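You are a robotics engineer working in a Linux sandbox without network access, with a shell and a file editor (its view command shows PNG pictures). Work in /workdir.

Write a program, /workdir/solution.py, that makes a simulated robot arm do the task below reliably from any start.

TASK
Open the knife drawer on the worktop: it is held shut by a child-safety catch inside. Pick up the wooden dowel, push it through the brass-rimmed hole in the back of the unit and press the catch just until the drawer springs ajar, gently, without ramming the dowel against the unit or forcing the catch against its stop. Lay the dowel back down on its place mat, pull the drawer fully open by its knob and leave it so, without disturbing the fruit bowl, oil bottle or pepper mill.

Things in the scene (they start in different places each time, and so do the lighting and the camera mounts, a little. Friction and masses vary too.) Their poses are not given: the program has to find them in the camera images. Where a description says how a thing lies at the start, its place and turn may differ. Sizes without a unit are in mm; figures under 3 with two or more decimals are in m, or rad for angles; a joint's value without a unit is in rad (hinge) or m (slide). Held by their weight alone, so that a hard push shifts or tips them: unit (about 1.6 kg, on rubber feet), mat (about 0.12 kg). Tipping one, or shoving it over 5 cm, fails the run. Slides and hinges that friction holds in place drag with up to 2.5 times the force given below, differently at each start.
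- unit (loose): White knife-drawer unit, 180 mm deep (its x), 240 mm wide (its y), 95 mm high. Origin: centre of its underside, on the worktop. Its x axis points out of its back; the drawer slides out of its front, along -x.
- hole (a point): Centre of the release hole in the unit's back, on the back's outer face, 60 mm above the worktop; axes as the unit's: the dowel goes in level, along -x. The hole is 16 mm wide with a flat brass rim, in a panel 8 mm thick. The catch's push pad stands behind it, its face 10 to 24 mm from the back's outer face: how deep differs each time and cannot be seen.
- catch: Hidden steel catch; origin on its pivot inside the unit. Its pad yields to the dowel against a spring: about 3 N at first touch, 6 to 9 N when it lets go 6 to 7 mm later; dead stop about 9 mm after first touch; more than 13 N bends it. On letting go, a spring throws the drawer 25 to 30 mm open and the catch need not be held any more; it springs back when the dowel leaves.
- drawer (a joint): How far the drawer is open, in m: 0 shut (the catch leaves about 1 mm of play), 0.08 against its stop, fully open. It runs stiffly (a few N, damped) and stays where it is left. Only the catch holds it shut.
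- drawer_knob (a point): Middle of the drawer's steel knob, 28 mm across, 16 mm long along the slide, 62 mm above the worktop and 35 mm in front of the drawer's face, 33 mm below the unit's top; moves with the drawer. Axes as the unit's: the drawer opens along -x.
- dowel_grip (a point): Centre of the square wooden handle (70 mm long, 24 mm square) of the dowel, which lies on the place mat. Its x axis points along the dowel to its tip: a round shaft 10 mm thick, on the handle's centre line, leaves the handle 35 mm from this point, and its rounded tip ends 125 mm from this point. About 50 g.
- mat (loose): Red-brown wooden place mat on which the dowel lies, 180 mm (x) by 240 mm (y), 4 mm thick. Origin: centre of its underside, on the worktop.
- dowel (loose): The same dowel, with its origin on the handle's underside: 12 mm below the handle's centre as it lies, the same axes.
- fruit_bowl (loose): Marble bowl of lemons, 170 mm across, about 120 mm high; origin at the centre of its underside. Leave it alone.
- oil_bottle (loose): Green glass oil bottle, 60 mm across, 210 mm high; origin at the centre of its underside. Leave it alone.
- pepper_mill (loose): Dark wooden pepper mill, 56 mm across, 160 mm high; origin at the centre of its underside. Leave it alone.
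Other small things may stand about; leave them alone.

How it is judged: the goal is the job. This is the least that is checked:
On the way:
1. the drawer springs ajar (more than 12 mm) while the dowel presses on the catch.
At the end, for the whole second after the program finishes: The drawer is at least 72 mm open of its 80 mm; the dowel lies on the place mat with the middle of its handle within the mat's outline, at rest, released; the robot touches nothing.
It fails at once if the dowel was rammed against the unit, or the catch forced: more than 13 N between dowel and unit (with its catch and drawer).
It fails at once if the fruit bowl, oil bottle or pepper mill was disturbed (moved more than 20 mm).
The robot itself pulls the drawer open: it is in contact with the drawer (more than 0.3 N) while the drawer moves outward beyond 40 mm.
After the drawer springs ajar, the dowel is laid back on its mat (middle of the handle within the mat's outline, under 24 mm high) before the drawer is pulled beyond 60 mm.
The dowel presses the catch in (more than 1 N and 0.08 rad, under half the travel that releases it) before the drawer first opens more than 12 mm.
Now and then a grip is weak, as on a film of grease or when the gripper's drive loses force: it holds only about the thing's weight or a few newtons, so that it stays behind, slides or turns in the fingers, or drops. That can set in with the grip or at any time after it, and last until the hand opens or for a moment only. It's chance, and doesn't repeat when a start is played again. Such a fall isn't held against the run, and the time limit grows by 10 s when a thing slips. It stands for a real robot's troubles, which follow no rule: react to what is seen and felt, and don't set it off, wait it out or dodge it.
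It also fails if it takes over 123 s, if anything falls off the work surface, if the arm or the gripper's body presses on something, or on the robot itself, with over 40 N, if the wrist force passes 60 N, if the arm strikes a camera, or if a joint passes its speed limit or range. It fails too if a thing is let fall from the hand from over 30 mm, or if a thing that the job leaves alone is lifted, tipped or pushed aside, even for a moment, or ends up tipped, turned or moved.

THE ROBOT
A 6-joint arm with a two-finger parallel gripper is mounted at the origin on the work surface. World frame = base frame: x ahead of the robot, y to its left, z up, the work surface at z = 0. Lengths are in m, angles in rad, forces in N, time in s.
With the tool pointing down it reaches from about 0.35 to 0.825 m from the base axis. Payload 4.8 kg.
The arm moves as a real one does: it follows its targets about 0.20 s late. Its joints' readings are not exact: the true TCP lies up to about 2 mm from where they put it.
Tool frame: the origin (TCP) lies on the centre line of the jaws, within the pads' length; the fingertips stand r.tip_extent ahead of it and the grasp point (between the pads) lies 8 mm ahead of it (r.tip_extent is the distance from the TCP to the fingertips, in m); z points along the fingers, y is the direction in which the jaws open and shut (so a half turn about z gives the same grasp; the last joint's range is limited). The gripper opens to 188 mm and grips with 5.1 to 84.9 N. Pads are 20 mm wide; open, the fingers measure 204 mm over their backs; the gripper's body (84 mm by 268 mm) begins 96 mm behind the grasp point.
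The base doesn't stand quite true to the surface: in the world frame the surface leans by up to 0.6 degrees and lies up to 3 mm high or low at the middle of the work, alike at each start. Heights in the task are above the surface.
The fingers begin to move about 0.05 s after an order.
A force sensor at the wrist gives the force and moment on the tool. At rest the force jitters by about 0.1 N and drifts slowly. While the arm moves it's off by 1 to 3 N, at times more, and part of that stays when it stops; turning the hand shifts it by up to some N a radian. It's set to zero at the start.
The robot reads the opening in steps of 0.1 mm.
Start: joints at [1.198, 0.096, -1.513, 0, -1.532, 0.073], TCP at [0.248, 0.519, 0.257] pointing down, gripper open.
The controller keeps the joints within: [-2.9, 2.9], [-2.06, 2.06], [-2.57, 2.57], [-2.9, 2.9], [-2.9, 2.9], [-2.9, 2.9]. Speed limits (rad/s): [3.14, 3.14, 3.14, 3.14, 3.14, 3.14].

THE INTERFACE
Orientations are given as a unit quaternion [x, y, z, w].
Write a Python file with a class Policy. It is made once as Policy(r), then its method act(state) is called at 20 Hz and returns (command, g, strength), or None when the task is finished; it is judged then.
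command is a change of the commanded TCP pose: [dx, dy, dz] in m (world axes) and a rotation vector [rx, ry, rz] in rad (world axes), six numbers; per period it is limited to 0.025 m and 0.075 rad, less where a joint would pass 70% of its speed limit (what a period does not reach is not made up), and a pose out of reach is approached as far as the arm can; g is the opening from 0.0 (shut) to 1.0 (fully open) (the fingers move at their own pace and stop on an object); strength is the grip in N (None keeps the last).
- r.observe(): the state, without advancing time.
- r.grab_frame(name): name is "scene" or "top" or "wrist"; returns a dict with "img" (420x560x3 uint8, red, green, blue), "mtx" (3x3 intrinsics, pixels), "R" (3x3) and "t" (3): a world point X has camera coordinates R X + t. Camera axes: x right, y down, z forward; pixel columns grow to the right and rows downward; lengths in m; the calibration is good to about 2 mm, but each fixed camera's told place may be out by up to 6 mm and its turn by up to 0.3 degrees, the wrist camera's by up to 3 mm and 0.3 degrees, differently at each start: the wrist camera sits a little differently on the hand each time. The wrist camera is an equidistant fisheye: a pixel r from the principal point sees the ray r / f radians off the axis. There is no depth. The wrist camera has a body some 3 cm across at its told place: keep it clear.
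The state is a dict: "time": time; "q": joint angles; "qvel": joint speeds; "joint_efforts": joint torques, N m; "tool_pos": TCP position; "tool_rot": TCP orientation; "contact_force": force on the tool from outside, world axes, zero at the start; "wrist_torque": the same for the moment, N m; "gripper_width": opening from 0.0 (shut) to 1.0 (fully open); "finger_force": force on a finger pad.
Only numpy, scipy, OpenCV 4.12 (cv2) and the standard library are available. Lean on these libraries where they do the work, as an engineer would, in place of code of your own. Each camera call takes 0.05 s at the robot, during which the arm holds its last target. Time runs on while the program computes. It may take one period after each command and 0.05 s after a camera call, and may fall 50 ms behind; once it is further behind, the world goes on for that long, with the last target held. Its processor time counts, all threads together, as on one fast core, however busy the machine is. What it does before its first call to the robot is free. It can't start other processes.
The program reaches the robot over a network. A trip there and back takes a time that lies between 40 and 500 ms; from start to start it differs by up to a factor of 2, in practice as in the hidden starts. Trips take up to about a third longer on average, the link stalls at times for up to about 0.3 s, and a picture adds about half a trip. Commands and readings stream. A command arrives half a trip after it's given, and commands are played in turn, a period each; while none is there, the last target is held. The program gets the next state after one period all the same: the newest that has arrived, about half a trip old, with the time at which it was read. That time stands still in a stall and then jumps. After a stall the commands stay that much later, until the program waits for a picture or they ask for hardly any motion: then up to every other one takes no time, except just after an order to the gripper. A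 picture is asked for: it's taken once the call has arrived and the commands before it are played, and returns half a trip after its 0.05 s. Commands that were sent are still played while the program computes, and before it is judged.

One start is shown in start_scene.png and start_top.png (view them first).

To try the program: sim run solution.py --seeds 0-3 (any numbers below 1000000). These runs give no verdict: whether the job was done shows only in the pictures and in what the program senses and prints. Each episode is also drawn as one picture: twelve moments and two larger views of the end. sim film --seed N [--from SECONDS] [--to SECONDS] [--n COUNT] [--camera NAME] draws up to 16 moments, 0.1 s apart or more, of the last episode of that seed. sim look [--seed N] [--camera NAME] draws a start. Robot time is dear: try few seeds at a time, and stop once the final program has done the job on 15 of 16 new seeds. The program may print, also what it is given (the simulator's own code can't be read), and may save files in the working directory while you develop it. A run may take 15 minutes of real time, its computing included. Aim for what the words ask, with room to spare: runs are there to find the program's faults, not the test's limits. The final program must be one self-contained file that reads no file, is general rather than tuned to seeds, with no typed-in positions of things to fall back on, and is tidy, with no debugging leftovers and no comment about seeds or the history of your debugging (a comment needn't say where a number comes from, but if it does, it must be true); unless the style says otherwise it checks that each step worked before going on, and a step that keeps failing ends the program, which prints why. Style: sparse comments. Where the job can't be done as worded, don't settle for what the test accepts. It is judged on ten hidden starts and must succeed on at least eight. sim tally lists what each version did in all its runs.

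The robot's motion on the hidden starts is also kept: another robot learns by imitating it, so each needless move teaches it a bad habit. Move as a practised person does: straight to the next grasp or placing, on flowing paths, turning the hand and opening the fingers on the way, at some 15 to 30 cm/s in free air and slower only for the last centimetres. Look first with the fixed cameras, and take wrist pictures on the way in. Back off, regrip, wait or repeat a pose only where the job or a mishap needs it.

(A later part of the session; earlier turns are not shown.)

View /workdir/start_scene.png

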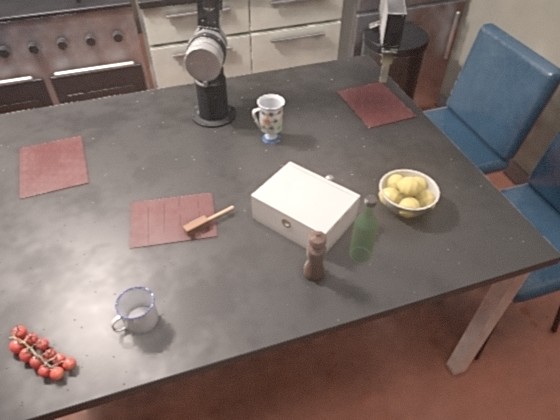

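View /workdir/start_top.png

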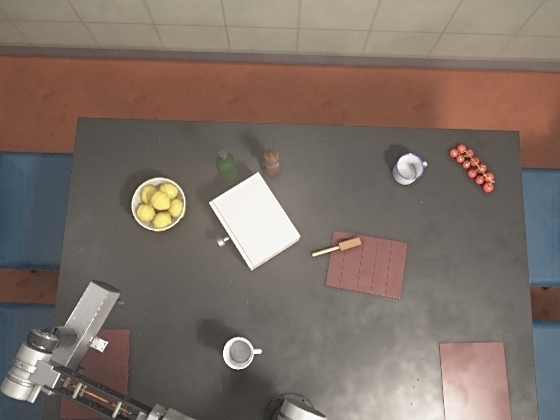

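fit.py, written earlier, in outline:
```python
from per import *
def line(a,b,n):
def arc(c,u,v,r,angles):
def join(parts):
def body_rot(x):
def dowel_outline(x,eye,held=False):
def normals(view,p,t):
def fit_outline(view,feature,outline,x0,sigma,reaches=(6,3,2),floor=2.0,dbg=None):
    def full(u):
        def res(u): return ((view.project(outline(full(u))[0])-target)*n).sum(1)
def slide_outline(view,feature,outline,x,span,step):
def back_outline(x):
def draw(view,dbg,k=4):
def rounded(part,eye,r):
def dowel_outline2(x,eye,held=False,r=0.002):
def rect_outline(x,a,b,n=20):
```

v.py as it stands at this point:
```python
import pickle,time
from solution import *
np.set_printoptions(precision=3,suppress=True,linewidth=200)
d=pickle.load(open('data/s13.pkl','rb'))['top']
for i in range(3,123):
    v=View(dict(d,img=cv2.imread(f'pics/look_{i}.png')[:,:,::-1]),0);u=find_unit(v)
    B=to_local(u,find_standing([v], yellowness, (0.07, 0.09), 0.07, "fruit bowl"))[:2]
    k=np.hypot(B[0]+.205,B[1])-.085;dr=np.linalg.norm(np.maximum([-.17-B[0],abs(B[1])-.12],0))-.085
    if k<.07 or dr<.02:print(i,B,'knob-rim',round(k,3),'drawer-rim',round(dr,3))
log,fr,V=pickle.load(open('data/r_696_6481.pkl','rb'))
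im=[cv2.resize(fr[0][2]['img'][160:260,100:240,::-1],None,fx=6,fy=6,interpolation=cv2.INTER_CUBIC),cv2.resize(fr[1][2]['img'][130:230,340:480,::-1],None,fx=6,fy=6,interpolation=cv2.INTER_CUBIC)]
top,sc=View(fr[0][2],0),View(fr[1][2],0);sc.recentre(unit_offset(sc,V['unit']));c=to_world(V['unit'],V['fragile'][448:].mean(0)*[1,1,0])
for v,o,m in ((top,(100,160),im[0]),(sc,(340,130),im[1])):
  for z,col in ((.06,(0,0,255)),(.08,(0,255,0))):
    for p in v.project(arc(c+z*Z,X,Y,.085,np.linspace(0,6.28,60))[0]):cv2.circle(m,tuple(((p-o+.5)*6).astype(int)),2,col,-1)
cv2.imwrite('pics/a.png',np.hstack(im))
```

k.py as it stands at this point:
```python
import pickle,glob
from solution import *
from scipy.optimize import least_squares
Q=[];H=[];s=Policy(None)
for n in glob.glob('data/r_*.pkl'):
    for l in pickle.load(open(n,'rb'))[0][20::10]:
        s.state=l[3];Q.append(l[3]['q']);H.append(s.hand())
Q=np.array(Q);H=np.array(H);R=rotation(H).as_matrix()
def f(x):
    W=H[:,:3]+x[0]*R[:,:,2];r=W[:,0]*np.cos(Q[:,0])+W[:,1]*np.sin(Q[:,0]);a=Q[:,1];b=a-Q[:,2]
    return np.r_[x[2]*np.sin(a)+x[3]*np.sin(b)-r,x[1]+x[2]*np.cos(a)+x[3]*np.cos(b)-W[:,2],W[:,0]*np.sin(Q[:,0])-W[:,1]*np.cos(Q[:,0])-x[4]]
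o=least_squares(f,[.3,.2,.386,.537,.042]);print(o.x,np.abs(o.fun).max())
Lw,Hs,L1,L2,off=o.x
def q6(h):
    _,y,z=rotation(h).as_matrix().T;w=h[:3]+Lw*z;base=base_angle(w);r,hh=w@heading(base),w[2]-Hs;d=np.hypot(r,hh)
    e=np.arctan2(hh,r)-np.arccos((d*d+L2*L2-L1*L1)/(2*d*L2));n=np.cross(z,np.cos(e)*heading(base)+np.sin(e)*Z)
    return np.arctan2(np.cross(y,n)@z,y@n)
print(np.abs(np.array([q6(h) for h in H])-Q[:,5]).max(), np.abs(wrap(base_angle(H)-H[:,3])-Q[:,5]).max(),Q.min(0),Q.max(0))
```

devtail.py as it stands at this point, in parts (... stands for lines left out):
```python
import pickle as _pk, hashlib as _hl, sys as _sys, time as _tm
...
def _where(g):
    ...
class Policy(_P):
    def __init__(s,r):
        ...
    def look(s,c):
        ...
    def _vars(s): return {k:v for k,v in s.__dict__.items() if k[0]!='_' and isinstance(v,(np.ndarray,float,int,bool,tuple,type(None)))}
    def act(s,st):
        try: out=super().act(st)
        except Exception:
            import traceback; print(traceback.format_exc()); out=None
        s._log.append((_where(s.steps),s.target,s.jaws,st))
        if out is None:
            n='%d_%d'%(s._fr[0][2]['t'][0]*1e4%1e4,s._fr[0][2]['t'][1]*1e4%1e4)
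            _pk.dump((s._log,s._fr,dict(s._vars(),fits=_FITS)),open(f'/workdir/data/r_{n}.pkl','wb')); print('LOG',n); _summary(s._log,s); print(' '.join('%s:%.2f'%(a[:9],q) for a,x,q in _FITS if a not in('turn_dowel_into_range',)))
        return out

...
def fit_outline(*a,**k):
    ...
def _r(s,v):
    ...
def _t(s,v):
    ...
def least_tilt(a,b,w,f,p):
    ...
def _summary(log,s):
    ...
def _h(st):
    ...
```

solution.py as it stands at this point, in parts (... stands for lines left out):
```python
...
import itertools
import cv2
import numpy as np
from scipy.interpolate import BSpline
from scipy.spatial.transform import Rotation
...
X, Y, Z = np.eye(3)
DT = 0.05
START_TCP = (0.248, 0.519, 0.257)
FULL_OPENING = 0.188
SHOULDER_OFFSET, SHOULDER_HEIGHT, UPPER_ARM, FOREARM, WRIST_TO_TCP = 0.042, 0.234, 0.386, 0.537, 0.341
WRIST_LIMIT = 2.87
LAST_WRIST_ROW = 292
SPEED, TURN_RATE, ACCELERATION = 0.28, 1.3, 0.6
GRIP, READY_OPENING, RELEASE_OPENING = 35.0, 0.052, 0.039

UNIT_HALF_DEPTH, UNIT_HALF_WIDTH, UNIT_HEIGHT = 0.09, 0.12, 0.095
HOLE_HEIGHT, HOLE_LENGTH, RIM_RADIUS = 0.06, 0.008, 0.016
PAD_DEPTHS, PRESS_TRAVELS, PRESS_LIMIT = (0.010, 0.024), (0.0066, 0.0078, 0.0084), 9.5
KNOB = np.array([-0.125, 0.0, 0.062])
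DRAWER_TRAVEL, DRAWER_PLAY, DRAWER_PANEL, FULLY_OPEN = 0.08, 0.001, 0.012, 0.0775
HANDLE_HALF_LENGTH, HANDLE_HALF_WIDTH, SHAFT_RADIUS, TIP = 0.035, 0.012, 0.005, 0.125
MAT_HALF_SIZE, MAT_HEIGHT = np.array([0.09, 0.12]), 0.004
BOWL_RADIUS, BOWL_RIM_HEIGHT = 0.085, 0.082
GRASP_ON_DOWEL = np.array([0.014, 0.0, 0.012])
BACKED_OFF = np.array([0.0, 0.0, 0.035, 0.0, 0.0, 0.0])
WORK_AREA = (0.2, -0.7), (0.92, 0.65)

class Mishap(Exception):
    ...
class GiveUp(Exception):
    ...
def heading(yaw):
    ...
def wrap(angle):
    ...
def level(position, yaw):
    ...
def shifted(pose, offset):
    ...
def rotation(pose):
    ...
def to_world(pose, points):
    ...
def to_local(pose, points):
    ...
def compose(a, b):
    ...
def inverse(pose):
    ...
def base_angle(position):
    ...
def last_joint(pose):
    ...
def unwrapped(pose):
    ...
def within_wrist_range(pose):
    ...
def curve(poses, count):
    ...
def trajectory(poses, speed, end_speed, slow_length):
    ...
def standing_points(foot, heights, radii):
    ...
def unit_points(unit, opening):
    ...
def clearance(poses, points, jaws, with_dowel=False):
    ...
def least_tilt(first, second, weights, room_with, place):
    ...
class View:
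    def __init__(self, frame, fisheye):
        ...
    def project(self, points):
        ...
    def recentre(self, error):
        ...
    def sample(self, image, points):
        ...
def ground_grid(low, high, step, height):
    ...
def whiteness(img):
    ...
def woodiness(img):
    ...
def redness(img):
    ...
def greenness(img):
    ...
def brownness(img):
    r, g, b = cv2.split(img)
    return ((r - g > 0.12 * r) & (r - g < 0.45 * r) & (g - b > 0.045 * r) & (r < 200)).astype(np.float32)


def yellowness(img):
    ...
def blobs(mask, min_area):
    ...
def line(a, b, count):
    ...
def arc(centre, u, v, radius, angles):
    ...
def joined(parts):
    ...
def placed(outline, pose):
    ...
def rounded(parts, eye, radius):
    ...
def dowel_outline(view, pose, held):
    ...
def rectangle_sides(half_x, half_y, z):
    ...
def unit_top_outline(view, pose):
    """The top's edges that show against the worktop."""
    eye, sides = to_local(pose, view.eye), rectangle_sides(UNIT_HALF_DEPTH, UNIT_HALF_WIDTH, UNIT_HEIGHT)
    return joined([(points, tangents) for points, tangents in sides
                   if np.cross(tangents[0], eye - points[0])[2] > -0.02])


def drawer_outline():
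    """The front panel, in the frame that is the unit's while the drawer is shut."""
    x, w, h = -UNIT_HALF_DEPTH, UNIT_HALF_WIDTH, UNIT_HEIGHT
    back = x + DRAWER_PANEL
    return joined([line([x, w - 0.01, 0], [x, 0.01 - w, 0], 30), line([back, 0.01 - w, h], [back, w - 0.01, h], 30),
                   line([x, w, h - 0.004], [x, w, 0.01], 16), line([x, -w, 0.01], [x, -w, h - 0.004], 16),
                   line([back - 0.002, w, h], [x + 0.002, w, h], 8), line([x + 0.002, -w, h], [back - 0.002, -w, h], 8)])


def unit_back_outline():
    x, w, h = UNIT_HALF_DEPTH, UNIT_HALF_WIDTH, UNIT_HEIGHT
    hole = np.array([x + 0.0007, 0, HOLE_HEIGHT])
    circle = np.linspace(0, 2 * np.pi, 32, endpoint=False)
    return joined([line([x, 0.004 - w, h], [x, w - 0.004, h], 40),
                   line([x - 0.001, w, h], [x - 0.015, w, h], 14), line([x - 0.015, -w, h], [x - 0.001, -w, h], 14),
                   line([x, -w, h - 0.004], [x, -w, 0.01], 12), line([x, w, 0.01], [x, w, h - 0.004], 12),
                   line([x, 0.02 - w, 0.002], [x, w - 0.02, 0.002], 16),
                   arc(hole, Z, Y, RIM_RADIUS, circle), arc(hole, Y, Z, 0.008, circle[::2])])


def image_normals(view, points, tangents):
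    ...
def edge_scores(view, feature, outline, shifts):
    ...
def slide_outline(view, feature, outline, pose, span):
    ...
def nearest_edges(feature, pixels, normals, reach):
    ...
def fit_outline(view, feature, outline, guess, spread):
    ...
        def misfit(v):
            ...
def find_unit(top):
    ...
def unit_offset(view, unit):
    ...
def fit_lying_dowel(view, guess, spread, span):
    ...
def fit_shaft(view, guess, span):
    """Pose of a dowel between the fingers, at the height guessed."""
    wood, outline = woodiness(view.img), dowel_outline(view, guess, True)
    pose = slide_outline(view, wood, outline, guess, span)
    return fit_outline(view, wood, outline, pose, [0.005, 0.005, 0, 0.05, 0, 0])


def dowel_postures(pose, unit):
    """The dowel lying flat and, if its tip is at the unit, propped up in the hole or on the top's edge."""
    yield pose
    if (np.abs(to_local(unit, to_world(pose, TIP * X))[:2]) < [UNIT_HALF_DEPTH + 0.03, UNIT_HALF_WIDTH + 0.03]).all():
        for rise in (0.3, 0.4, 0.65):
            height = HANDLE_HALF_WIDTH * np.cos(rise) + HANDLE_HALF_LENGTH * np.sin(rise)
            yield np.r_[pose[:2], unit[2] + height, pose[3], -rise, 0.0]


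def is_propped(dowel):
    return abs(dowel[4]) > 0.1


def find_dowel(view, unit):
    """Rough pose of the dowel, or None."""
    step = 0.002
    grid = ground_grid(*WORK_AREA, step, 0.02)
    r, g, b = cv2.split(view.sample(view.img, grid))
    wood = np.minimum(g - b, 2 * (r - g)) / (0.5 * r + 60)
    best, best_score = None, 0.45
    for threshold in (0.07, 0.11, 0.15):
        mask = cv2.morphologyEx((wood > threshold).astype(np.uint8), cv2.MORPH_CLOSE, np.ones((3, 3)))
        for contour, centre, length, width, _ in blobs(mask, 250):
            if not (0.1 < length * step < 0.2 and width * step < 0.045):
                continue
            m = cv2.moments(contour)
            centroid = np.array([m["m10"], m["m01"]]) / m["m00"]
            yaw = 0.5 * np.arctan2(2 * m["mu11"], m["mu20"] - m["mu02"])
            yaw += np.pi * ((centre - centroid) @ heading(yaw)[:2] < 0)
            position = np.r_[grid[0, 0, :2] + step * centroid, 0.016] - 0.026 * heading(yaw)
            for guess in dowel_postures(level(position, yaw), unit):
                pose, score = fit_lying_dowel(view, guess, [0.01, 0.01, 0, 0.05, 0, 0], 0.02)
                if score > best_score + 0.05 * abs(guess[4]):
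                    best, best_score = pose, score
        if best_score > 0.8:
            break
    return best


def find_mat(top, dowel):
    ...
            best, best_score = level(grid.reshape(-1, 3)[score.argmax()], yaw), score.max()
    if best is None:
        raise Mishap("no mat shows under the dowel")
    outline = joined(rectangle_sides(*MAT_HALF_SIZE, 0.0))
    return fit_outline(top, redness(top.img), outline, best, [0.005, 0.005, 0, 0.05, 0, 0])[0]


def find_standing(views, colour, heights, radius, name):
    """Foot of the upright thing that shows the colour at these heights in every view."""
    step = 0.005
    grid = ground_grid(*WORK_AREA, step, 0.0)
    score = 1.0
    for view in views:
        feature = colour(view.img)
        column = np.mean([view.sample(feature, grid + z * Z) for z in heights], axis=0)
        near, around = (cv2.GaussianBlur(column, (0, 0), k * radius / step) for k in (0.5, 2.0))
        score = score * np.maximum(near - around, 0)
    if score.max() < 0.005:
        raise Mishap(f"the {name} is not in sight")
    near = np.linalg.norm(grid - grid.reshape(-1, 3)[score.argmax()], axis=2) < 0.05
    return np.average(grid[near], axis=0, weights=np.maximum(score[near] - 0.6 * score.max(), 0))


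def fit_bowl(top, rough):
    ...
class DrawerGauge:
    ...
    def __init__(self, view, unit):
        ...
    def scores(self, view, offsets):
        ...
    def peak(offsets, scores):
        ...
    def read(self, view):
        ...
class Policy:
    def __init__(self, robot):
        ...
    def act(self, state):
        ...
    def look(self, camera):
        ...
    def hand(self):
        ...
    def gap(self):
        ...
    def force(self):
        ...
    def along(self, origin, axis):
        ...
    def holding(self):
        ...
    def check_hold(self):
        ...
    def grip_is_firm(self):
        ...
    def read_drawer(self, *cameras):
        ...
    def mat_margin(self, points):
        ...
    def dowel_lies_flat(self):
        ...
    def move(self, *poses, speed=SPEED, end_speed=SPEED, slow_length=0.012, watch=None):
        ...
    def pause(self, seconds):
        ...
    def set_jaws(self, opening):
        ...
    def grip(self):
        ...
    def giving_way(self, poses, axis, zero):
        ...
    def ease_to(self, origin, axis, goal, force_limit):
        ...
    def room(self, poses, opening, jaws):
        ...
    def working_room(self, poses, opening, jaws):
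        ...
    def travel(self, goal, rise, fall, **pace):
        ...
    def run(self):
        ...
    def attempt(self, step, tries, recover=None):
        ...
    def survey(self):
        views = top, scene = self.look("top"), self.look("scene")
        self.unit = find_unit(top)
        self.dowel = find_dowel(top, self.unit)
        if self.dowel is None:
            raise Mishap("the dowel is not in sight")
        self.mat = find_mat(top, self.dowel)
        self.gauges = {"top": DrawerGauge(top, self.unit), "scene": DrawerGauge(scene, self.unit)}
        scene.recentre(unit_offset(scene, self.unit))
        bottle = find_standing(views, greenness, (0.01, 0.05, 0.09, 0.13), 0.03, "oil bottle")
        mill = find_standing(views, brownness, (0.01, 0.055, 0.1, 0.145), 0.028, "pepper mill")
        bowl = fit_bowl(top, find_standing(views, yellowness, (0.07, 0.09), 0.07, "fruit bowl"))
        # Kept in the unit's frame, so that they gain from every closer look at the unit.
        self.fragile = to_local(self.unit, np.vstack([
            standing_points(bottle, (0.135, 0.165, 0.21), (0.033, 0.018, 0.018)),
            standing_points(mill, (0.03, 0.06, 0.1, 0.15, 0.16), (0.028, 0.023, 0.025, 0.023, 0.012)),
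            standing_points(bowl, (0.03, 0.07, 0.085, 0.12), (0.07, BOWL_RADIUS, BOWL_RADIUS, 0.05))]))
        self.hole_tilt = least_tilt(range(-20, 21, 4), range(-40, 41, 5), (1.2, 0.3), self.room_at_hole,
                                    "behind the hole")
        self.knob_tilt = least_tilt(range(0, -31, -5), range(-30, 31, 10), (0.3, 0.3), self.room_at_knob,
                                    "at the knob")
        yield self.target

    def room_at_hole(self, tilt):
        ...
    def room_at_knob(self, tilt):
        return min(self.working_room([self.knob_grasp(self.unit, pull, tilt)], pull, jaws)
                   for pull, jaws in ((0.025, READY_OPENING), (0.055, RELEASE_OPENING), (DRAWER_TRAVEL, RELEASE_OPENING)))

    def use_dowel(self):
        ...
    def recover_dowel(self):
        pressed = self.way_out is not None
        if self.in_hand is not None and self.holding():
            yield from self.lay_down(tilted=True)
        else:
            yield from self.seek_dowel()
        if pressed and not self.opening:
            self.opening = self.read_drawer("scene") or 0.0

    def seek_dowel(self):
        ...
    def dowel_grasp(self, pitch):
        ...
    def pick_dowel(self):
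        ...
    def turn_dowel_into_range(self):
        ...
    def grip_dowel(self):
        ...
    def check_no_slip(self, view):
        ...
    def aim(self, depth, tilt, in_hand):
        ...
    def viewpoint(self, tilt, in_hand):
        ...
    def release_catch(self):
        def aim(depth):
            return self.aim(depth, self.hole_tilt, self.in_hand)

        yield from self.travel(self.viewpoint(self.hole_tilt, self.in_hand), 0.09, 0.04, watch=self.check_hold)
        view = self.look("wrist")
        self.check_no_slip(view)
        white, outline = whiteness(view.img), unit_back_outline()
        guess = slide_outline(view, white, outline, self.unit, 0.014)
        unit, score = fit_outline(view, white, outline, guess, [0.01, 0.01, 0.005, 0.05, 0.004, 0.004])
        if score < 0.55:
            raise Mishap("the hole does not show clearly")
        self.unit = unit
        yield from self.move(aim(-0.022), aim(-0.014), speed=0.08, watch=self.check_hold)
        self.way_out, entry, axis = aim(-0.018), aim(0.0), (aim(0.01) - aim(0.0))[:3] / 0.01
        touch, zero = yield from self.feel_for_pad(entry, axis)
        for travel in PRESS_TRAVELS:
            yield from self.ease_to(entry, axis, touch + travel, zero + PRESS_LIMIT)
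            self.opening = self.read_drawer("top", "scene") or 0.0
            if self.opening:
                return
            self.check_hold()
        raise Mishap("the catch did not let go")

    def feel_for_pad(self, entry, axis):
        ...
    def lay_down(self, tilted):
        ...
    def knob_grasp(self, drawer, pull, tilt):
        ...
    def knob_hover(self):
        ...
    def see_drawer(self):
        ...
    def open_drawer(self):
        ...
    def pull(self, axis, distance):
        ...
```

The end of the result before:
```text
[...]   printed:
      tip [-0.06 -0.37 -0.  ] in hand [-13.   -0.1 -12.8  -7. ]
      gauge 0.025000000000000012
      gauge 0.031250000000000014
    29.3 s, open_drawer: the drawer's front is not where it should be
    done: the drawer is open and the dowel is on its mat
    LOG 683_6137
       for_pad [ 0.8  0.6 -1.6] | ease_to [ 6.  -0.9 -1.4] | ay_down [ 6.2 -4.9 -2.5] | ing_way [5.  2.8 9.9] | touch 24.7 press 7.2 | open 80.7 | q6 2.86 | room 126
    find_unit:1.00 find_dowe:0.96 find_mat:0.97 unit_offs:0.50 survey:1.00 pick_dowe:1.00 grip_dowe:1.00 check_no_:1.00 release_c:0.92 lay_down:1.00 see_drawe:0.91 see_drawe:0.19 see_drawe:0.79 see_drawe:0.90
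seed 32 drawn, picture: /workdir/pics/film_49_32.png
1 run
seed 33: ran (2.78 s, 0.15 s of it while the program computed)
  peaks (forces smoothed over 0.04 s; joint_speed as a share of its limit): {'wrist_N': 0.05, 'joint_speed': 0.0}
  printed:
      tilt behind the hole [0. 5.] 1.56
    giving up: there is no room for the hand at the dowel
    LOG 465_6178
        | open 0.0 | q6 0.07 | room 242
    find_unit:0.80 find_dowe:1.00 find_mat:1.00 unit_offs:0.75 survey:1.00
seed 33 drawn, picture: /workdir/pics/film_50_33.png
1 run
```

```bash
cd /workdir; cat > v.py <<'E'
import pickle,time
from solution import *
from fit import draw
np.set_printoptions(precision=3,suppress=True,linewidth=200)
ims=[]
log,fr,V=pickle.load(open(f'data/r_465_6178.pkl','rb'))
s=Policy(None);s.__dict__.update(V);print(s.unit,s.dowel,to_local(s.unit,s.dowel[:3]))
for k in (0,1):
    v=View(fr[k][2],0);im=fr[k][2]['img'][:,:,::-1].copy()
    for p in v.project(to_world(s.unit,s.fragile))[::3]:cv2.circle(im,tuple((p).astype(int)),0,(0,0,255))
    ims.append(im)
log,fr,V=pickle.load(open(f'data/r_862_6520.pkl','rb'))
for a,x,q in V['fits'][9:]:print(a,to_local(V['unit'],x[:3]),x[3:],round(q,2))
ims+=[f[2]['img'][:,:,::-1] for f in fr if f[0] in('seek_dowel','pick_dowel','grip')][2:5]
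log,fr,V=pickle.load(open(f'data/r_696_6481.pkl','rb'));s.__dict__.update(V)
for f,(a,x,q) in zip([f for f in fr if f[0]=='see_drawer'],[z for z in V['fits'] if z[0]=='see_drawer']):
    v=View(f[2],1);p=v.project(to_world(x,drawer_outline()[0]));ims.append(draw(v,[p,p,[1]*len(p)],1));print(to_local(V['unit'],x[:3]),q,f[4]['opening'])
for w,p,j,st in log[::3]:
        s.state=st;c=clearance(s.hand(),to_world(s.unit,s.fragile),s.gap(),j==0 and 'dowel' in w)
        if c<0.007 or 'ease' in w:print(round(st['time'],2),w,to_local(s.unit,s.hand()[:3])*1000,round(s.gap()*1000),round(c*1000,1),st['contact_force'].round(1))
cv2.imwrite('pics/a.png',np.vstack([np.hstack(ims[i:i+3]) for i in (0,3,6)]))
E
python3 v.py
```

View /workdir/pics/a.png

```text
[0.623 0.008 0.    4.914 0.    0.   ] [ 0.451 -0.238  0.016 -0.331  0.     0.   ] [ 0.207 -0.218  0.016]
check_no_slip [0.244 0.001 0.094] [ 1.641  0.004 -0.012] 1.0
release_catch [ 0. -0. -0.] [ 4.835 -0.002  0.005] 0.99
find_dowel [ 0.206 -0.     0.013] [1.669 0.    0.   ] 0.94
find_dowel [ 0.205 -0.001  0.021] [ 1.691 -0.3    0.   ] 0.94
find_dowel [ 0.205 -0.001  0.024] [ 1.7 -0.4  0. ] 0.85
find_dowel [ 0.191 -0.001  0.03 ] [ 1.724 -0.65   0.   ] 0.56
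pick_dowel [ 0.203 -0.001  0.018] [1.666 0.    0.   ] 0.95
grip_dowel [0.2   0.003 0.018] [1.653 0.    0.   ] 0.56
lay_down [ 0.319 -0.089  0.015] [1.706 0.    0.   ] 1.0
pick_dowel [ 0.32  -0.089  0.014] [1.711 0.    0.   ] 1.0
grip_dowel [ 0.32  -0.086  0.014] [1.707 0.    0.   ] 1.0
check_no_slip [ 0.245 -0.     0.096] [ 1.697  0.005 -0.01 ] 1.0
release_catch [0. 0. 0.] [ 4.834 -0.002  0.007] 1.0
lay_down [ 0.313 -0.086  0.015] [1.693 0.    0.   ] 1.0
see_drawer [-0.025  0.001  0.002] [-1.451 -0.002  0.007] 0.82
see_drawer [-0.08   0.001  0.002] [-1.453 -0.002  0.007] 0.78
[-0.028  0.004 -0.001] 0.4074074074074074 0.019250000000000007
[-0.03   0.004 -0.001] 0.37037037037037035 0.029
[-0.028  0.003 -0.001] 0.8021978021978022 0.029
[-0.081  0.004 -0.001] 0.8068181818181818 0.08
7.03 use_dowel/release_catch/travel/move [ 404.928 -395.133   22.677] 52 343.7 [ 0.2  0.5 -0.1]
7.58 use_dowel/release_catch/travel/move [ 404.923 -395.11    22.124] 24 343.7 [-0.1  0.6  1.5]
7.74 use_dowel/release_catch/travel/move [ 404.91  -395.116   22.107] 24 343.7 [-0.1  0.6  1.8]
7.88 use_dowel/release_catch/travel/move [ 404.908 -395.12    22.112] 24 343.7 [0.  0.5 1.5]
8.04 use_dowel/release_catch/travel/move [ 399.501 -397.865   26.5  ] 24 344.0 [-0.8  0.2 -2.1]
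8.19 use_dowel/release_catch/travel/move [ 402.668 -396.356   51.47 ] 24 343.8 [ 0.2  1.  -1.3]
8.34 use_dowel/release_catch/travel/move [ 404.715 -393.656   86.313] 24 343.8 [-0.   0.3 -0.6]
8.49 use_dowel/release_catch/travel/move [ 401.359 -386.705  123.129] 24 337.7 [-0.4  0.3 -1.9]
8.63 use_dowel/release_catch/travel/move [ 389.897 -366.125  153.255] 24 315.6 [ 0.5 -0.4  1. ]
8.79 use_dowel/release_catch/travel/move [ 370.287 -332.915  170.803] 24 279.2 [-0.2 -0.3 -1.2]
8.93 use_dowel/release_catch/travel/move [ 351.585 -299.79   176.532] 24 243.0 [-0.9 -0.6 -0.4]
9.08 use_dowel/release_catch/travel/move [ 331.383 -263.898  178.764] 24 203.8 [ 0.7  0.1 -0.5]
9.24 use_dowel/release_catch/travel/move [ 309.796 -225.569  179.409] 24 163.0 [ 0.3 -0.3  0.2]
9.38 use_dowel/release_catch/travel/move [ 291.481 -193.14   179.434] 24 129.6 [ 0.4 -0.1 -0.3]
9.54 use_dowel/release_catch/travel/move [ 268.486 -152.55   178.492] 24 91.1 [-0.7 -0.  -0.4]
9.68 use_dowel/release_catch/travel/move [ 248.891 -118.141  175.67 ] 24 62.7 [-0.8 -0.3 -0.3]
10.25 use_dowel/release_catch/move [213.254 -55.199 142.116] 24 22.3 [-0.5  0.3 -0.1]
10.4 use_dowel/release_catch/move [213.411 -54.799 139.55 ] 24 21.8 [-0.3  0.3 -0.1]
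10.55 use_dowel/release_catch/move [213.593 -54.788 138.484] 24 21.5 [-0.5  0.8 -0. ]
10.7 use_dowel/release_catch/move [214.5   -55.069 134.141] 24 21.1 [-0.6  0.   0.2]
10.85 use_dowel/release_catch/move [214.401 -55.458 123.77 ] 24 21.2 [ 0.4  0.5 -0.1]
10.99 use_dowel/release_catch/move [214.267 -55.222 114.284] 24 20.7 [-0.3  0.5  0.1]
11.15 use_dowel/release_catch/move [213.976 -55.13  102.366] 24 21.5 [ 0.2  0.1 -0.6]
11.28 use_dowel/release_catch/feel_for_pad [213.82  -55.143  92.069] 24 22.1 [-0.6 -0.  -0.6]
11.43 use_dowel/release_catch/feel_for_pad [211.982 -54.399  80.575] 24 22.9 [-0.8  0.1 -0.6]
11.57 use_dowel/release_catch/feel_for_pad [207.764 -52.773  73.215] 24 23.1 [-0.4  0.8 -1. ]
11.74 use_dowel/release_catch/feel_for_pad [204.594 -50.771  71.635] 24 21.9 [ 0.   0.4 -0.3]
11.87 use_dowel/release_catch/feel_for_pad [203.012 -50.213  70.947] 24 21.7 [ 0.   0.1 -0.3]
12.02 use_dowel/release_catch/feel_for_pad [201.785 -49.978  70.216] 24 21.7 [-0.5 -0.1 -0.3]
12.2 use_dowel/release_catch/feel_for_pad [200.245 -49.685  69.386] 24 21.8 [ 0.   0.  -0.3]
12.35 use_dowel/release_catch/feel_for_pad [198.96  -49.406  68.731] 24 21.9 [-0.3  0.1 -0.2]
12.5 use_dowel/release_catch/feel_for_pad [197.794 -48.841  69.475] 24 21.9 [ 0.2 -0.  -0.3]
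12.62 use_dowel/release_catch/feel_for_pad [196.905 -48.24   70.365] 24 21.8 [-0.2  0.1 -0.1]
12.8 use_dowel/release_catch/feel_for_pad [195.489 -47.627  70.891] 24 21.8 [-0.1  0.2 -0.4]
12.95 use_dowel/release_catch/feel_for_pad [194.231 -47.148  71.037] 24 21.9 [-0.1  0.5 -0.4]
13.1 use_dowel/release_catch/feel_for_pad [192.963 -46.689  71.072] 24 21.9 [-0.3  0.1 -0.4]
13.23 use_dowel/release_catch/feel_for_pad [191.839 -46.275  71.077] 24 21.9 [-0.1  0.2 -0.2]
13.4 use_dowel/release_catch/feel_for_pad [190.463 -45.739  71.111] 24 21.7 [-0.7 -0.2 -0.4]
13.53 use_dowel/release_catch/feel_for_pad [189.654 -45.263  71.255] 24 21.6 [ 0.5 -0.1 -1. ]
13.7 use_dowel/release_catch/feel_for_pad [189.4   -45.355  71.337] 24 21.8 [ 0.9  0.  -0.9]
13.84 use_dowel/release_catch/feel_for_pad [189.293 -45.572  71.377] 24 22.0 [ 1.3 -0.  -0.8]
14.0 use_dowel/release_catch/feel_for_pad [187.837 -45.048  71.205] 24 22.0 [ 2.4 -1.1 -1.9]
14.13 use_dowel/release_catch/feel_for_pad [185.176 -43.961  71.007] 24 21.7 [ 2.7 -0.3 -2.1]
14.3 use_dowel/release_catch/feel_for_pad [183.714 -43.293  71.057] 24 21.1 [ 3.  -0.4 -2.3]
14.45 use_dowel/release_catch/feel_for_pad [182.908 -42.902  71.126] 24 20.8 [ 3.  -0.3 -2.4]
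14.6 use_dowel/release_catch/feel_for_pad [181.719 -42.483  71.117] 24 20.6 [ 3.2 -0.  -2.1]
14.75 use_dowel/release_catch/feel_for_pad [180.518 -42.054  71.141] 24 20.4 [ 3.3  0.3 -2.5]
14.89 use_dowel/release_catch/feel_for_pad [179.346 -41.639  71.142] 24 20.2 [ 3.5  0.2 -2.6]
15.05 use_dowel/release_catch/feel_for_pad [177.998 -41.174  71.121] 24 19.6 [ 3.1  0.2 -2.2]
15.17 use_dowel/release_catch/feel_for_pad [177.017 -40.82   71.127] 24 19.1 [ 3.   0.1 -2.1]
15.34 use_dowel/release_catch/feel_for_pad [175.54  -40.295  71.116] 24 18.6 [ 3.4  0.  -2.4]
15.48 use_dowel/release_catch/feel_for_pad [174.362 -39.856  71.129] 24 18.2 [ 3.5  0.4 -2.1]
15.63 use_dowel/release_catch/ease_to [173.329 -39.463  71.181] 24 17.9 [ 3.6 -0.8 -2.1]
15.8 use_dowel/release_catch/ease_to [172.777 -39.36   71.279] 24 17.8 [ 3.4 -3.1 -2. ]
15.95 use_dowel/release_catch/ease_to [172.355 -39.228  71.528] 24 17.7 [ 3.4 -3.4 -1.8]
16.1 use_dowel/release_catch/ease_to [171.918 -38.968  71.756] 24 17.5 [ 3.8 -3.6 -2. ]
16.24 use_dowel/release_catch/ease_to [171.388 -38.782  71.766] 24 17.5 [ 4.  -3.7 -1.6]
16.4 use_dowel/release_catch/ease_to [170.882 -38.607  71.769] 24 17.4 [ 4.  -3.8 -1.7]
16.55 use_dowel/release_catch/ease_to [170.346 -38.427  71.783] 24 17.4 [ 4.  -3.9 -1.1]
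16.69 use_dowel/release_catch/ease_to [169.725 -38.312  71.736] 24 17.5 [ 3.2 -4.  -1. ]
16.85 use_dowel/release_catch/ease_to [169.16  -38.156  71.73 ] 24 17.6 [ 3.5 -4.2 -1.1]
17.0 use_dowel/release_catch/ease_to [168.711 -37.943  71.757] 24 17.5 [ 3.5 -4.3 -1.2]
17.15 use_dowel/release_catch/ease_to [168.307 -37.794  71.751] 24 17.5 [ 3.5 -4.3 -1. ]
17.3 use_dowel/release_catch/ease_to [168.027 -37.677  71.778] 24 17.5 [ 3.5 -4.3 -1.3]
17.42 use_dowel/release_catch/ease_to [167.84  -37.579  71.808] 24 17.4 [ 3.3 -4.5 -1.2]
17.59 use_dowel/release_catch/ease_to [167.561 -37.465  71.824] 24 17.4 [ 3.3 -4.3 -1.3]
17.75 use_dowel/release_catch/ease_to [167.377 -37.429  71.8  ] 24 17.5 [ 3.4 -4.7 -1.2]
18.7 use_dowel/release_catch/ease_to [166.927 -37.212  71.872] 24 17.4 [ 3.6 -4.3 -1.3]
18.85 use_dowel/release_catch/ease_to [166.932 -37.204  71.878] 24 17.4 [ 3.5 -4.3 -1.1]
19.0 use_dowel/release_catch/ease_to [166.923 -37.207  71.855] 24 17.4 [ 3.6 -4.2 -1.2]
19.17 use_dowel/release_catch/ease_to [166.924 -37.24   71.834] 24 17.4 [ 3.3 -4.3 -1.6]
19.31 use_dowel/release_catch/ease_to [166.659 -37.041  71.886] 24 17.3 [ 3.4 -4.4 -1.3]
19.43 use_dowel/release_catch/ease_to [166.468 -36.945  71.883] 24 17.3 [ 3.3 -4.5 -1.1]
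33.06 open_drawer/giving_way [-199.235    0.77    69.29 ] 27 6.6 [ 1.2 -1.5  3.5]
33.21 open_drawer/giving_way [-201.596    0.782   69.5  ] 27 4.2 [ 1.  -1.2  1.8]
33.37 open_drawer/pause [-202.914    0.796   69.536] 27 2.9 [ 1.6 -0.5  0.4]
33.51 open_drawer/move [-203.559    0.812   69.578] 27 2.3 [ 1.9 -0.4 -0.6]
33.67 open_drawer/move [-204.589   -0.154   69.595] 33 1.6 [ 0.9  0.3 -0.1]
33.81 open_drawer/move [-206.657   -1.96    69.46 ] 39 0.8 [0.5 0.7 1. ]
33.96 open_drawer/move [-206.713   -2.133   70.217] 39 0.6 [-0.8  0.9 -0.5]
34.11 open_drawer/move [-205.94    -4.026   77.96 ] 39 0.8 [ 0.1  1.  -0.8]
```

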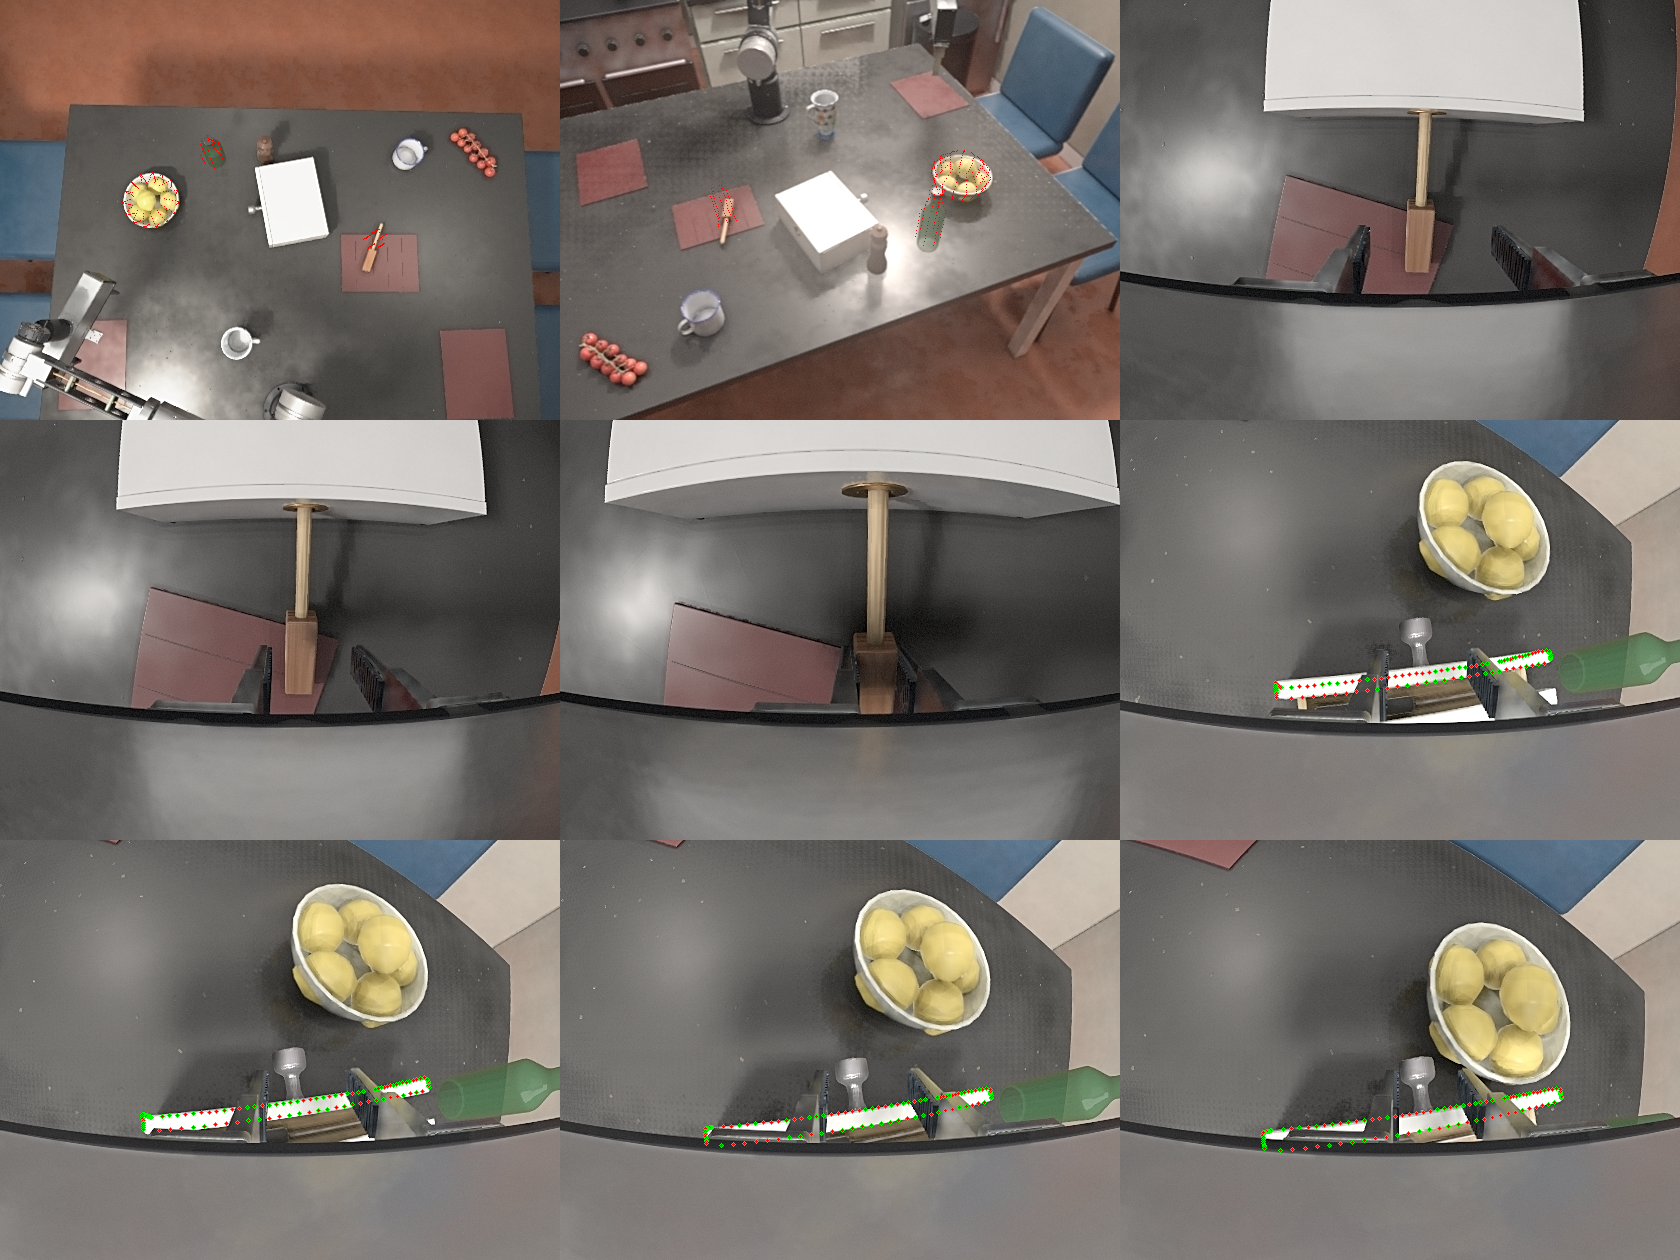

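```bash
cd /workdir; python3 - <<'E'
s=open('solution.py').read()
def rep(a,b):
    global s
    assert s.count(a)==1,(s.count(a),a)
    s=s.replace(a,b)
a=s.index("def drawer_outline"); b=s.index("def unit_back_outline")
s=s[:a]+'''def drawer_outline(view, pose):
    """The front panel, in the frame that is the unit's while the drawer is shut."""
    x, w, h = -UNIT_HALF_DEPTH, UNIT_HALF_WIDTH, UNIT_HEIGHT
    back, face_shows = x + DRAWER_PANEL, to_local(pose, view.eye)[0] < x
    z = 0 if face_shows else h
    parts = [line([x, w - 0.01, z], [x, 0.01 - w, z], 30), line([back, 0.01 - w, h], [back, w - 0.01, h], 30),
             line([back - 0.002, w, h], [x + 0.002, w, h], 8), line([x + 0.002, -w, h], [back - 0.002, -w, h], 8)]
    if face_shows:
        parts += [line([x, w, h - 0.004], [x, w, 0.01], 16), line([x, -w, 0.01], [x, -w, h - 0.004], 16)]
    return joined(parts)


'''+s[b:]
rep("drawer_outline()\n","drawer_outline(view, guess)\n")
a=s.index("def dowel_postures"); b=s.index("def is_propped")
s=s[:a]+'''def settled(dowel, unit):
    """A dowel seen as if flat whose tip reaches the unit is in fact propped up, in the hole or on the top's edge."""
    x, y, _ = to_local(unit, to_world(dowel, TIP * X))
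    if abs(x - UNIT_HALF_DEPTH + 0.02) < 0.027 and abs(y) < 0.015:
        rise = 0.3
    elif abs(x) < UNIT_HALF_DEPTH - 0.015 and abs(y) < UNIT_HALF_WIDTH - 0.015:
        rise = 0.65
    else:
        return dowel
    height = HANDLE_HALF_WIDTH * np.cos(rise) + HANDLE_HALF_LENGTH * np.sin(rise)
    return np.r_[dowel[:2], unit[2] + height, dowel[3], -rise, 0.0]


'''+s[b:]
rep('''            for guess in dowel_postures(level(position, yaw), unit):
                pose, score = fit_lying_dowel(view, guess, [0.01, 0.01, 0, 0.05, 0, 0], 0.02)
                if score > best_score + 0.05 * abs(guess[4]):
                    best, best_score = pose, score
        if best_score > 0.8:
            break
    return best
''','''            pose, score = fit_lying_dowel(view, level(position, yaw), [0.01, 0.01, 0, 0.05, 0, 0], 0.02)
            if score > best_score:
                best, best_score = pose, score
        if best_score > 0.75:
            break
    return None if best is None else settled(best, unit)
''')
rep("    return ((r - g > 0.12 * r) & (r - g < 0.45 * r) & (g - b > 0.045 * r) & (r < 200)).astype(np.float32)","    return np.clip((r - g) / (0.07 * r + 1) - 0.7, 0, 1) * ((g - b > 0.035 * r) & (r - g < 0.5 * r) & (r < 200))")
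rep("def find_standing(views, colour, heights, radius, name):","def find_standing(views, dowel, colour, heights, radius, name):")
rep("    score = 1.0\n    for view in views:","    score = np.linalg.norm(grid - dowel[:3], axis=2) > 0.15\n    for view in views:")
rep("score = score * np.maximum(near - around, 0)","score = score * (np.maximum(near - around, 0) + 0.03)")
s=s.replace("find_standing(views, greenness","find_standing(views, self.dowel, greenness").replace("find_standing(views, brownness","find_standing(views, self.dowel, brownness").replace("find_standing(views, yellowness","find_standing(views, self.dowel, yellowness")
rep('''            yield from self.ease_to(entry, axis, touch + travel, zero + PRESS_LIMIT)
            self.opening = self.read_drawer("top", "scene") or 0.0
            if self.opening:
                return
            self.check_hold()
''','''            yield from self.ease_to(entry, axis, touch + travel / np.cos(self.hole_tilt[0]), zero + PRESS_LIMIT)
            self.check_hold()
            if self.read_drawer("top", "scene"):
                self.opening = AJAR
                return
''')
rep('''        if pressed and not self.opening:
            self.opening = self.read_drawer("scene") or 0.0
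''','''        if pressed and not self.opening and self.read_drawer("scene", "top"):
            self.opening = AJAR
''')
rep("DRAWER_PANEL, FULLY_OPEN = 0.08, 0.001, 0.012, 0.0775\n","DRAWER_PANEL = 0.08, 0.001, 0.012\nAJAR, FULLY_OPEN = 0.027, 0.0775\n")
rep("((0.025, READY_OPENING)","((AJAR, READY_OPENING)")
open('solution.py','w').write(s)
E
cat > v.py <<'E'
import pickle,time,glob
from solution import *
import solution
np.set_printoptions(precision=2,suppress=True,linewidth=200)
sets=[(n,[f[2] for f in pickle.load(open(n,'rb'))[1][:2]]) for n in sorted(glob.glob('data/r_*.pkl'))]+[(i,[pickle.load(open(f'data/s{i}.pkl','rb'))[k] for k in('top','scene')]) for i in (3,8,9,13,14,15)]
def sc(views,dowel,colour,heights,radius):
    step = 0.005;grid = ground_grid(*WORK_AREA, step, 0.0);score = np.linalg.norm(grid - dowel[:3], axis=2) > 0.15;per=[]
    for view in views:
        feature = colour(view.img);column = np.mean([view.sample(feature, grid + z * Z) for z in heights], axis=0)
        near, around = (cv2.GaussianBlur(column, (0, 0), k * radius / step) for k in (0.5, 2.0));score = score * (np.maximum(near - around, 0) + 0.03);per.append(near-around)
    p=grid.reshape(-1, 3)[score.argmax()]
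    return np.r_[p[:2],[z.flat[score.argmax()] for z in per],score.max(),score[np.linalg.norm(grid-p,axis=2)>0.1].max()]
ims=[]
for n,F in sets:
    top,s=View(F[0],0),View(F[1],0);u=find_unit(top);d=find_dowel(top,u);s.recentre(unit_offset(s,u));V=(top,s)
    print(n,sc(V,d,brownness,(0.01, 0.055, 0.1, 0.145), 0.028),sc(V,d,greenness,(0.01, 0.05, 0.09, 0.13), 0.03),sc(V,d,yellowness,(0.07, 0.09), 0.07)[2:])
    m=find_standing(V,d,brownness,(0.01, 0.055, 0.1, 0.145), 0.028,'')
    p=s.project(standing_points(m, (0.03, 0.06, 0.1, 0.15, 0.16), (0.028, 0.023, 0.025, 0.023, 0.012)))[::2];c=p.mean(0).astype(int)
    ims.append(__import__('fit').draw(s,[p,p,[1]*len(p)],3)[3*c[1]-120:3*c[1]+120,3*c[0]-70:3*c[0]+70])
ims=(ims+[ims[0]*0]*48)[:36]
cv2.imwrite('pics/a.png',np.vstack([np.hstack(ims[i:i+12]) for i in range(0,36,12)]))
for n in ('696_6481','526_6287','414_6375'):
  log,fr,V=pickle.load(open(f'data/r_{n}.pkl','rb'))
  for f in fr:
    if f[0] in('see_drawer','open_drawer') and f[1]=='wrist':
        v=View(f[2],1);g=compose(V['unit'],level(-max(f[4]['opening'],.027)*X,0));w,o=whiteness(v.img),drawer_outline(v,g);g=slide_outline(v,w,o,g,.008);x,q=fit_outline(v,w,o,g,[0.004, 0.004, 0.001, 0.005, 0, 0]);print(n,to_local(V['unit'],x[:3])*1000,q)
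E
python3 v.py
```

View /workdir/pics/a.png

```text
data/r_142_6393.pkl [0.79 0.1  0.68 0.5  0.38 0.06] [0.72 0.31 0.72 0.64 0.5  0.01] [0.74 0.68 0.55 0.01]
data/r_224_6194.pkl [0.8  0.09 0.69 0.58 0.44 0.06] [0.68 0.25 0.55 0.19 0.12 0.  ] [0.74 0.63 0.51 0.01]
data/r_277_6264.pkl [0.74 0.08 0.71 0.63 0.49 0.05] [0.75 0.24 0.69 0.64 0.48 0.01] [0.73 0.59 0.47 0.01]
data/r_278_6439.pkl [0.78 0.13 0.68 0.47 0.35 0.04] [0.74 0.23 0.64 0.42 0.3  0.01] [0.73 0.6  0.48 0.01]
data/r_335_6211.pkl [0.8  0.01 0.69 0.54 0.41 0.05] [0.74 0.27 0.55 0.64 0.39 0.01] [0.7  0.71 0.54 0.01]
data/r_340_6339.pkl [0.82 0.17 0.63 0.58 0.41 0.05] [0.77 0.27 0.7  0.61 0.46 0.01] [0.75 0.62 0.51 0.01]
data/r_342_6349.pkl [0.78 0.04 0.69 0.6  0.45 0.04] [0.77 0.26 0.53 0.6  0.35 0.01] [0.69 0.67 0.51 0.02]
data/r_414_6375.pkl [0.8  0.12 0.67 0.59 0.43 0.04] [0.75 0.27 0.68 0.65 0.49 0.01] [0.7  0.61 0.47 0.01]
data/r_428_6219.pkl [0.78 0.05 0.7  0.61 0.47 0.05] [0.72 0.23 0.58 0.64 0.41 0.01] [0.7  0.7  0.54 0.01]
data/r_457_6405.pkl [0.77 0.03 0.7  0.62 0.48 0.05] [0.76 0.29 0.53 0.62 0.36 0.01] [0.7  0.66 0.5  0.01]
data/r_465_6178.pkl [0.79 0.09 0.7  0.35 0.28 0.07] [0.77 0.26 0.71 0.42 0.33 0.01] [0.71 0.63 0.49 0.01]
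data/r_465_6255.pkl [0.83 0.11 0.61 0.58 0.39 0.08] [0.73 0.31 0.56 0.47 0.3  0.01] [0.73 0.63 0.5  0.01]
data/r_505_6521.pkl [0.77 0.1  0.7  0.53 0.41 0.04] [0.76 0.2  0.58 0.64 0.41 0.01] [0.73 0.63 0.5  0.01]
data/r_509_6536.pkl [0.76 0.1  0.69 0.54 0.41 0.06] [0.74 0.24 0.41 0.63 0.29 0.01] [0.7  0.69 0.53 0.01]
data/r_526_6287.pkl [0.82 0.15 0.66 0.57 0.42 0.07] [0.69 0.29 0.6  0.52 0.34 0.01] [0.73 0.64 0.51 0.02]
data/r_531_6376.pkl [0.81 0.08 0.68 0.62 0.46 0.08] [0.74 0.25 0.63 0.49 0.34 0.01] [0.75 0.69 0.56 0.01]
data/r_542_6343.pkl [0.8  0.05 0.64 0.52 0.37 0.05] [0.75 0.29 0.49 0.63 0.35 0.01] [0.7  0.61 0.47 0.01]
data/r_596_6345.pkl [0.84 0.08 0.6  0.61 0.4  0.05] [0.75 0.3  0.57 0.65 0.41 0.01] [0.68 0.65 0.48 0.01]
data/r_606_6095.pkl [0.79 0.06 0.68 0.6  0.44 0.06] [0.76 0.27 0.55 0.65 0.39 0.01] [0.67 0.66 0.48 0.01]
data/r_624_6335.pkl [0.79 0.11 0.67 0.64 0.47 0.05] [0.77 0.27 0.47 0.63 0.33 0.01] [0.68 0.66 0.49 0.01]
data/r_683_6137.pkl [0.78 0.1  0.7  0.59 0.45 0.05] [0.72 0.24 0.53 0.56 0.33 0.01] [0.68 0.69 0.51 0.01]
data/r_696_6481.pkl [0.79 0.06 0.71 0.64 0.49 0.05] [0.83 0.4  0.68 0.63 0.47 0.01] [0.72 0.73 0.57 0.01]
data/r_73_6383.pkl [0.77 0.09 0.7  0.62 0.47 0.05] [0.77 0.24 0.54 0.65 0.38 0.01] [0.68 0.69 0.51 0.01]
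data/r_797_6318.pkl [0.8  0.13 0.67 0.63 0.46 0.06] [0.75 0.26 0.68 0.58 0.43 0.01] [0.7  0.68 0.52 0.01]
data/r_862_6520.pkl [0.81 0.12 0.69 0.58 0.44 0.06] [0.73 0.26 0.7  0.6  0.46 0.01] [0.75 0.68 0.55 0.01]
data/r_886_6389.pkl [0.83 0.04 0.66 0.52 0.38 0.05] [0.77 0.3  0.37 0.43 0.18 0.01] [0.69 0.65 0.49 0.02]
3 [0.79 0.06 0.7  0.57 0.44 0.05] [0.75 0.26 0.38 0.6  0.26 0.01] [0.74 0.68 0.54 0.01]
8 [0.77 0.08 0.71 0.6  0.47 0.05] [0.72 0.27 0.69 0.63 0.48 0.01] [0.73 0.69 0.55 0.01]
9 [0.81 0.03 0.69 0.62 0.46 0.06] [0.75 0.25 0.55 0.45 0.28 0.01] [0.73 0.69 0.55 0.02]
13 [0.82 0.1  0.68 0.62 0.46 0.07] [0.75 0.22 0.46 0.64 0.33 0.01] [0.71 0.72 0.55 0.01]
14 [0.78 0.07 0.69 0.53 0.4  0.06] [0.7  0.24 0.51 0.6  0.34 0.01] [0.69 0.71 0.53 0.01]
15 [0.77 0.05 0.68 0.65 0.48 0.05] [0.72 0.24 0.43 0.63 0.3  0.01] [0.72 0.65 0.51 0.01]
696_6481 [-27.91   3.42  -0.74] 0.8289473684210527
696_6481 [-28.03   3.48  -0.99] 0.8
696_6481 [-28.14   3.27  -0.75] 0.7288135593220338
696_6481 [-81.38   4.05  -0.5 ] 0.8068181818181818
414_6375 [-26.13   1.19   1.31] 0.8703703703703703
```

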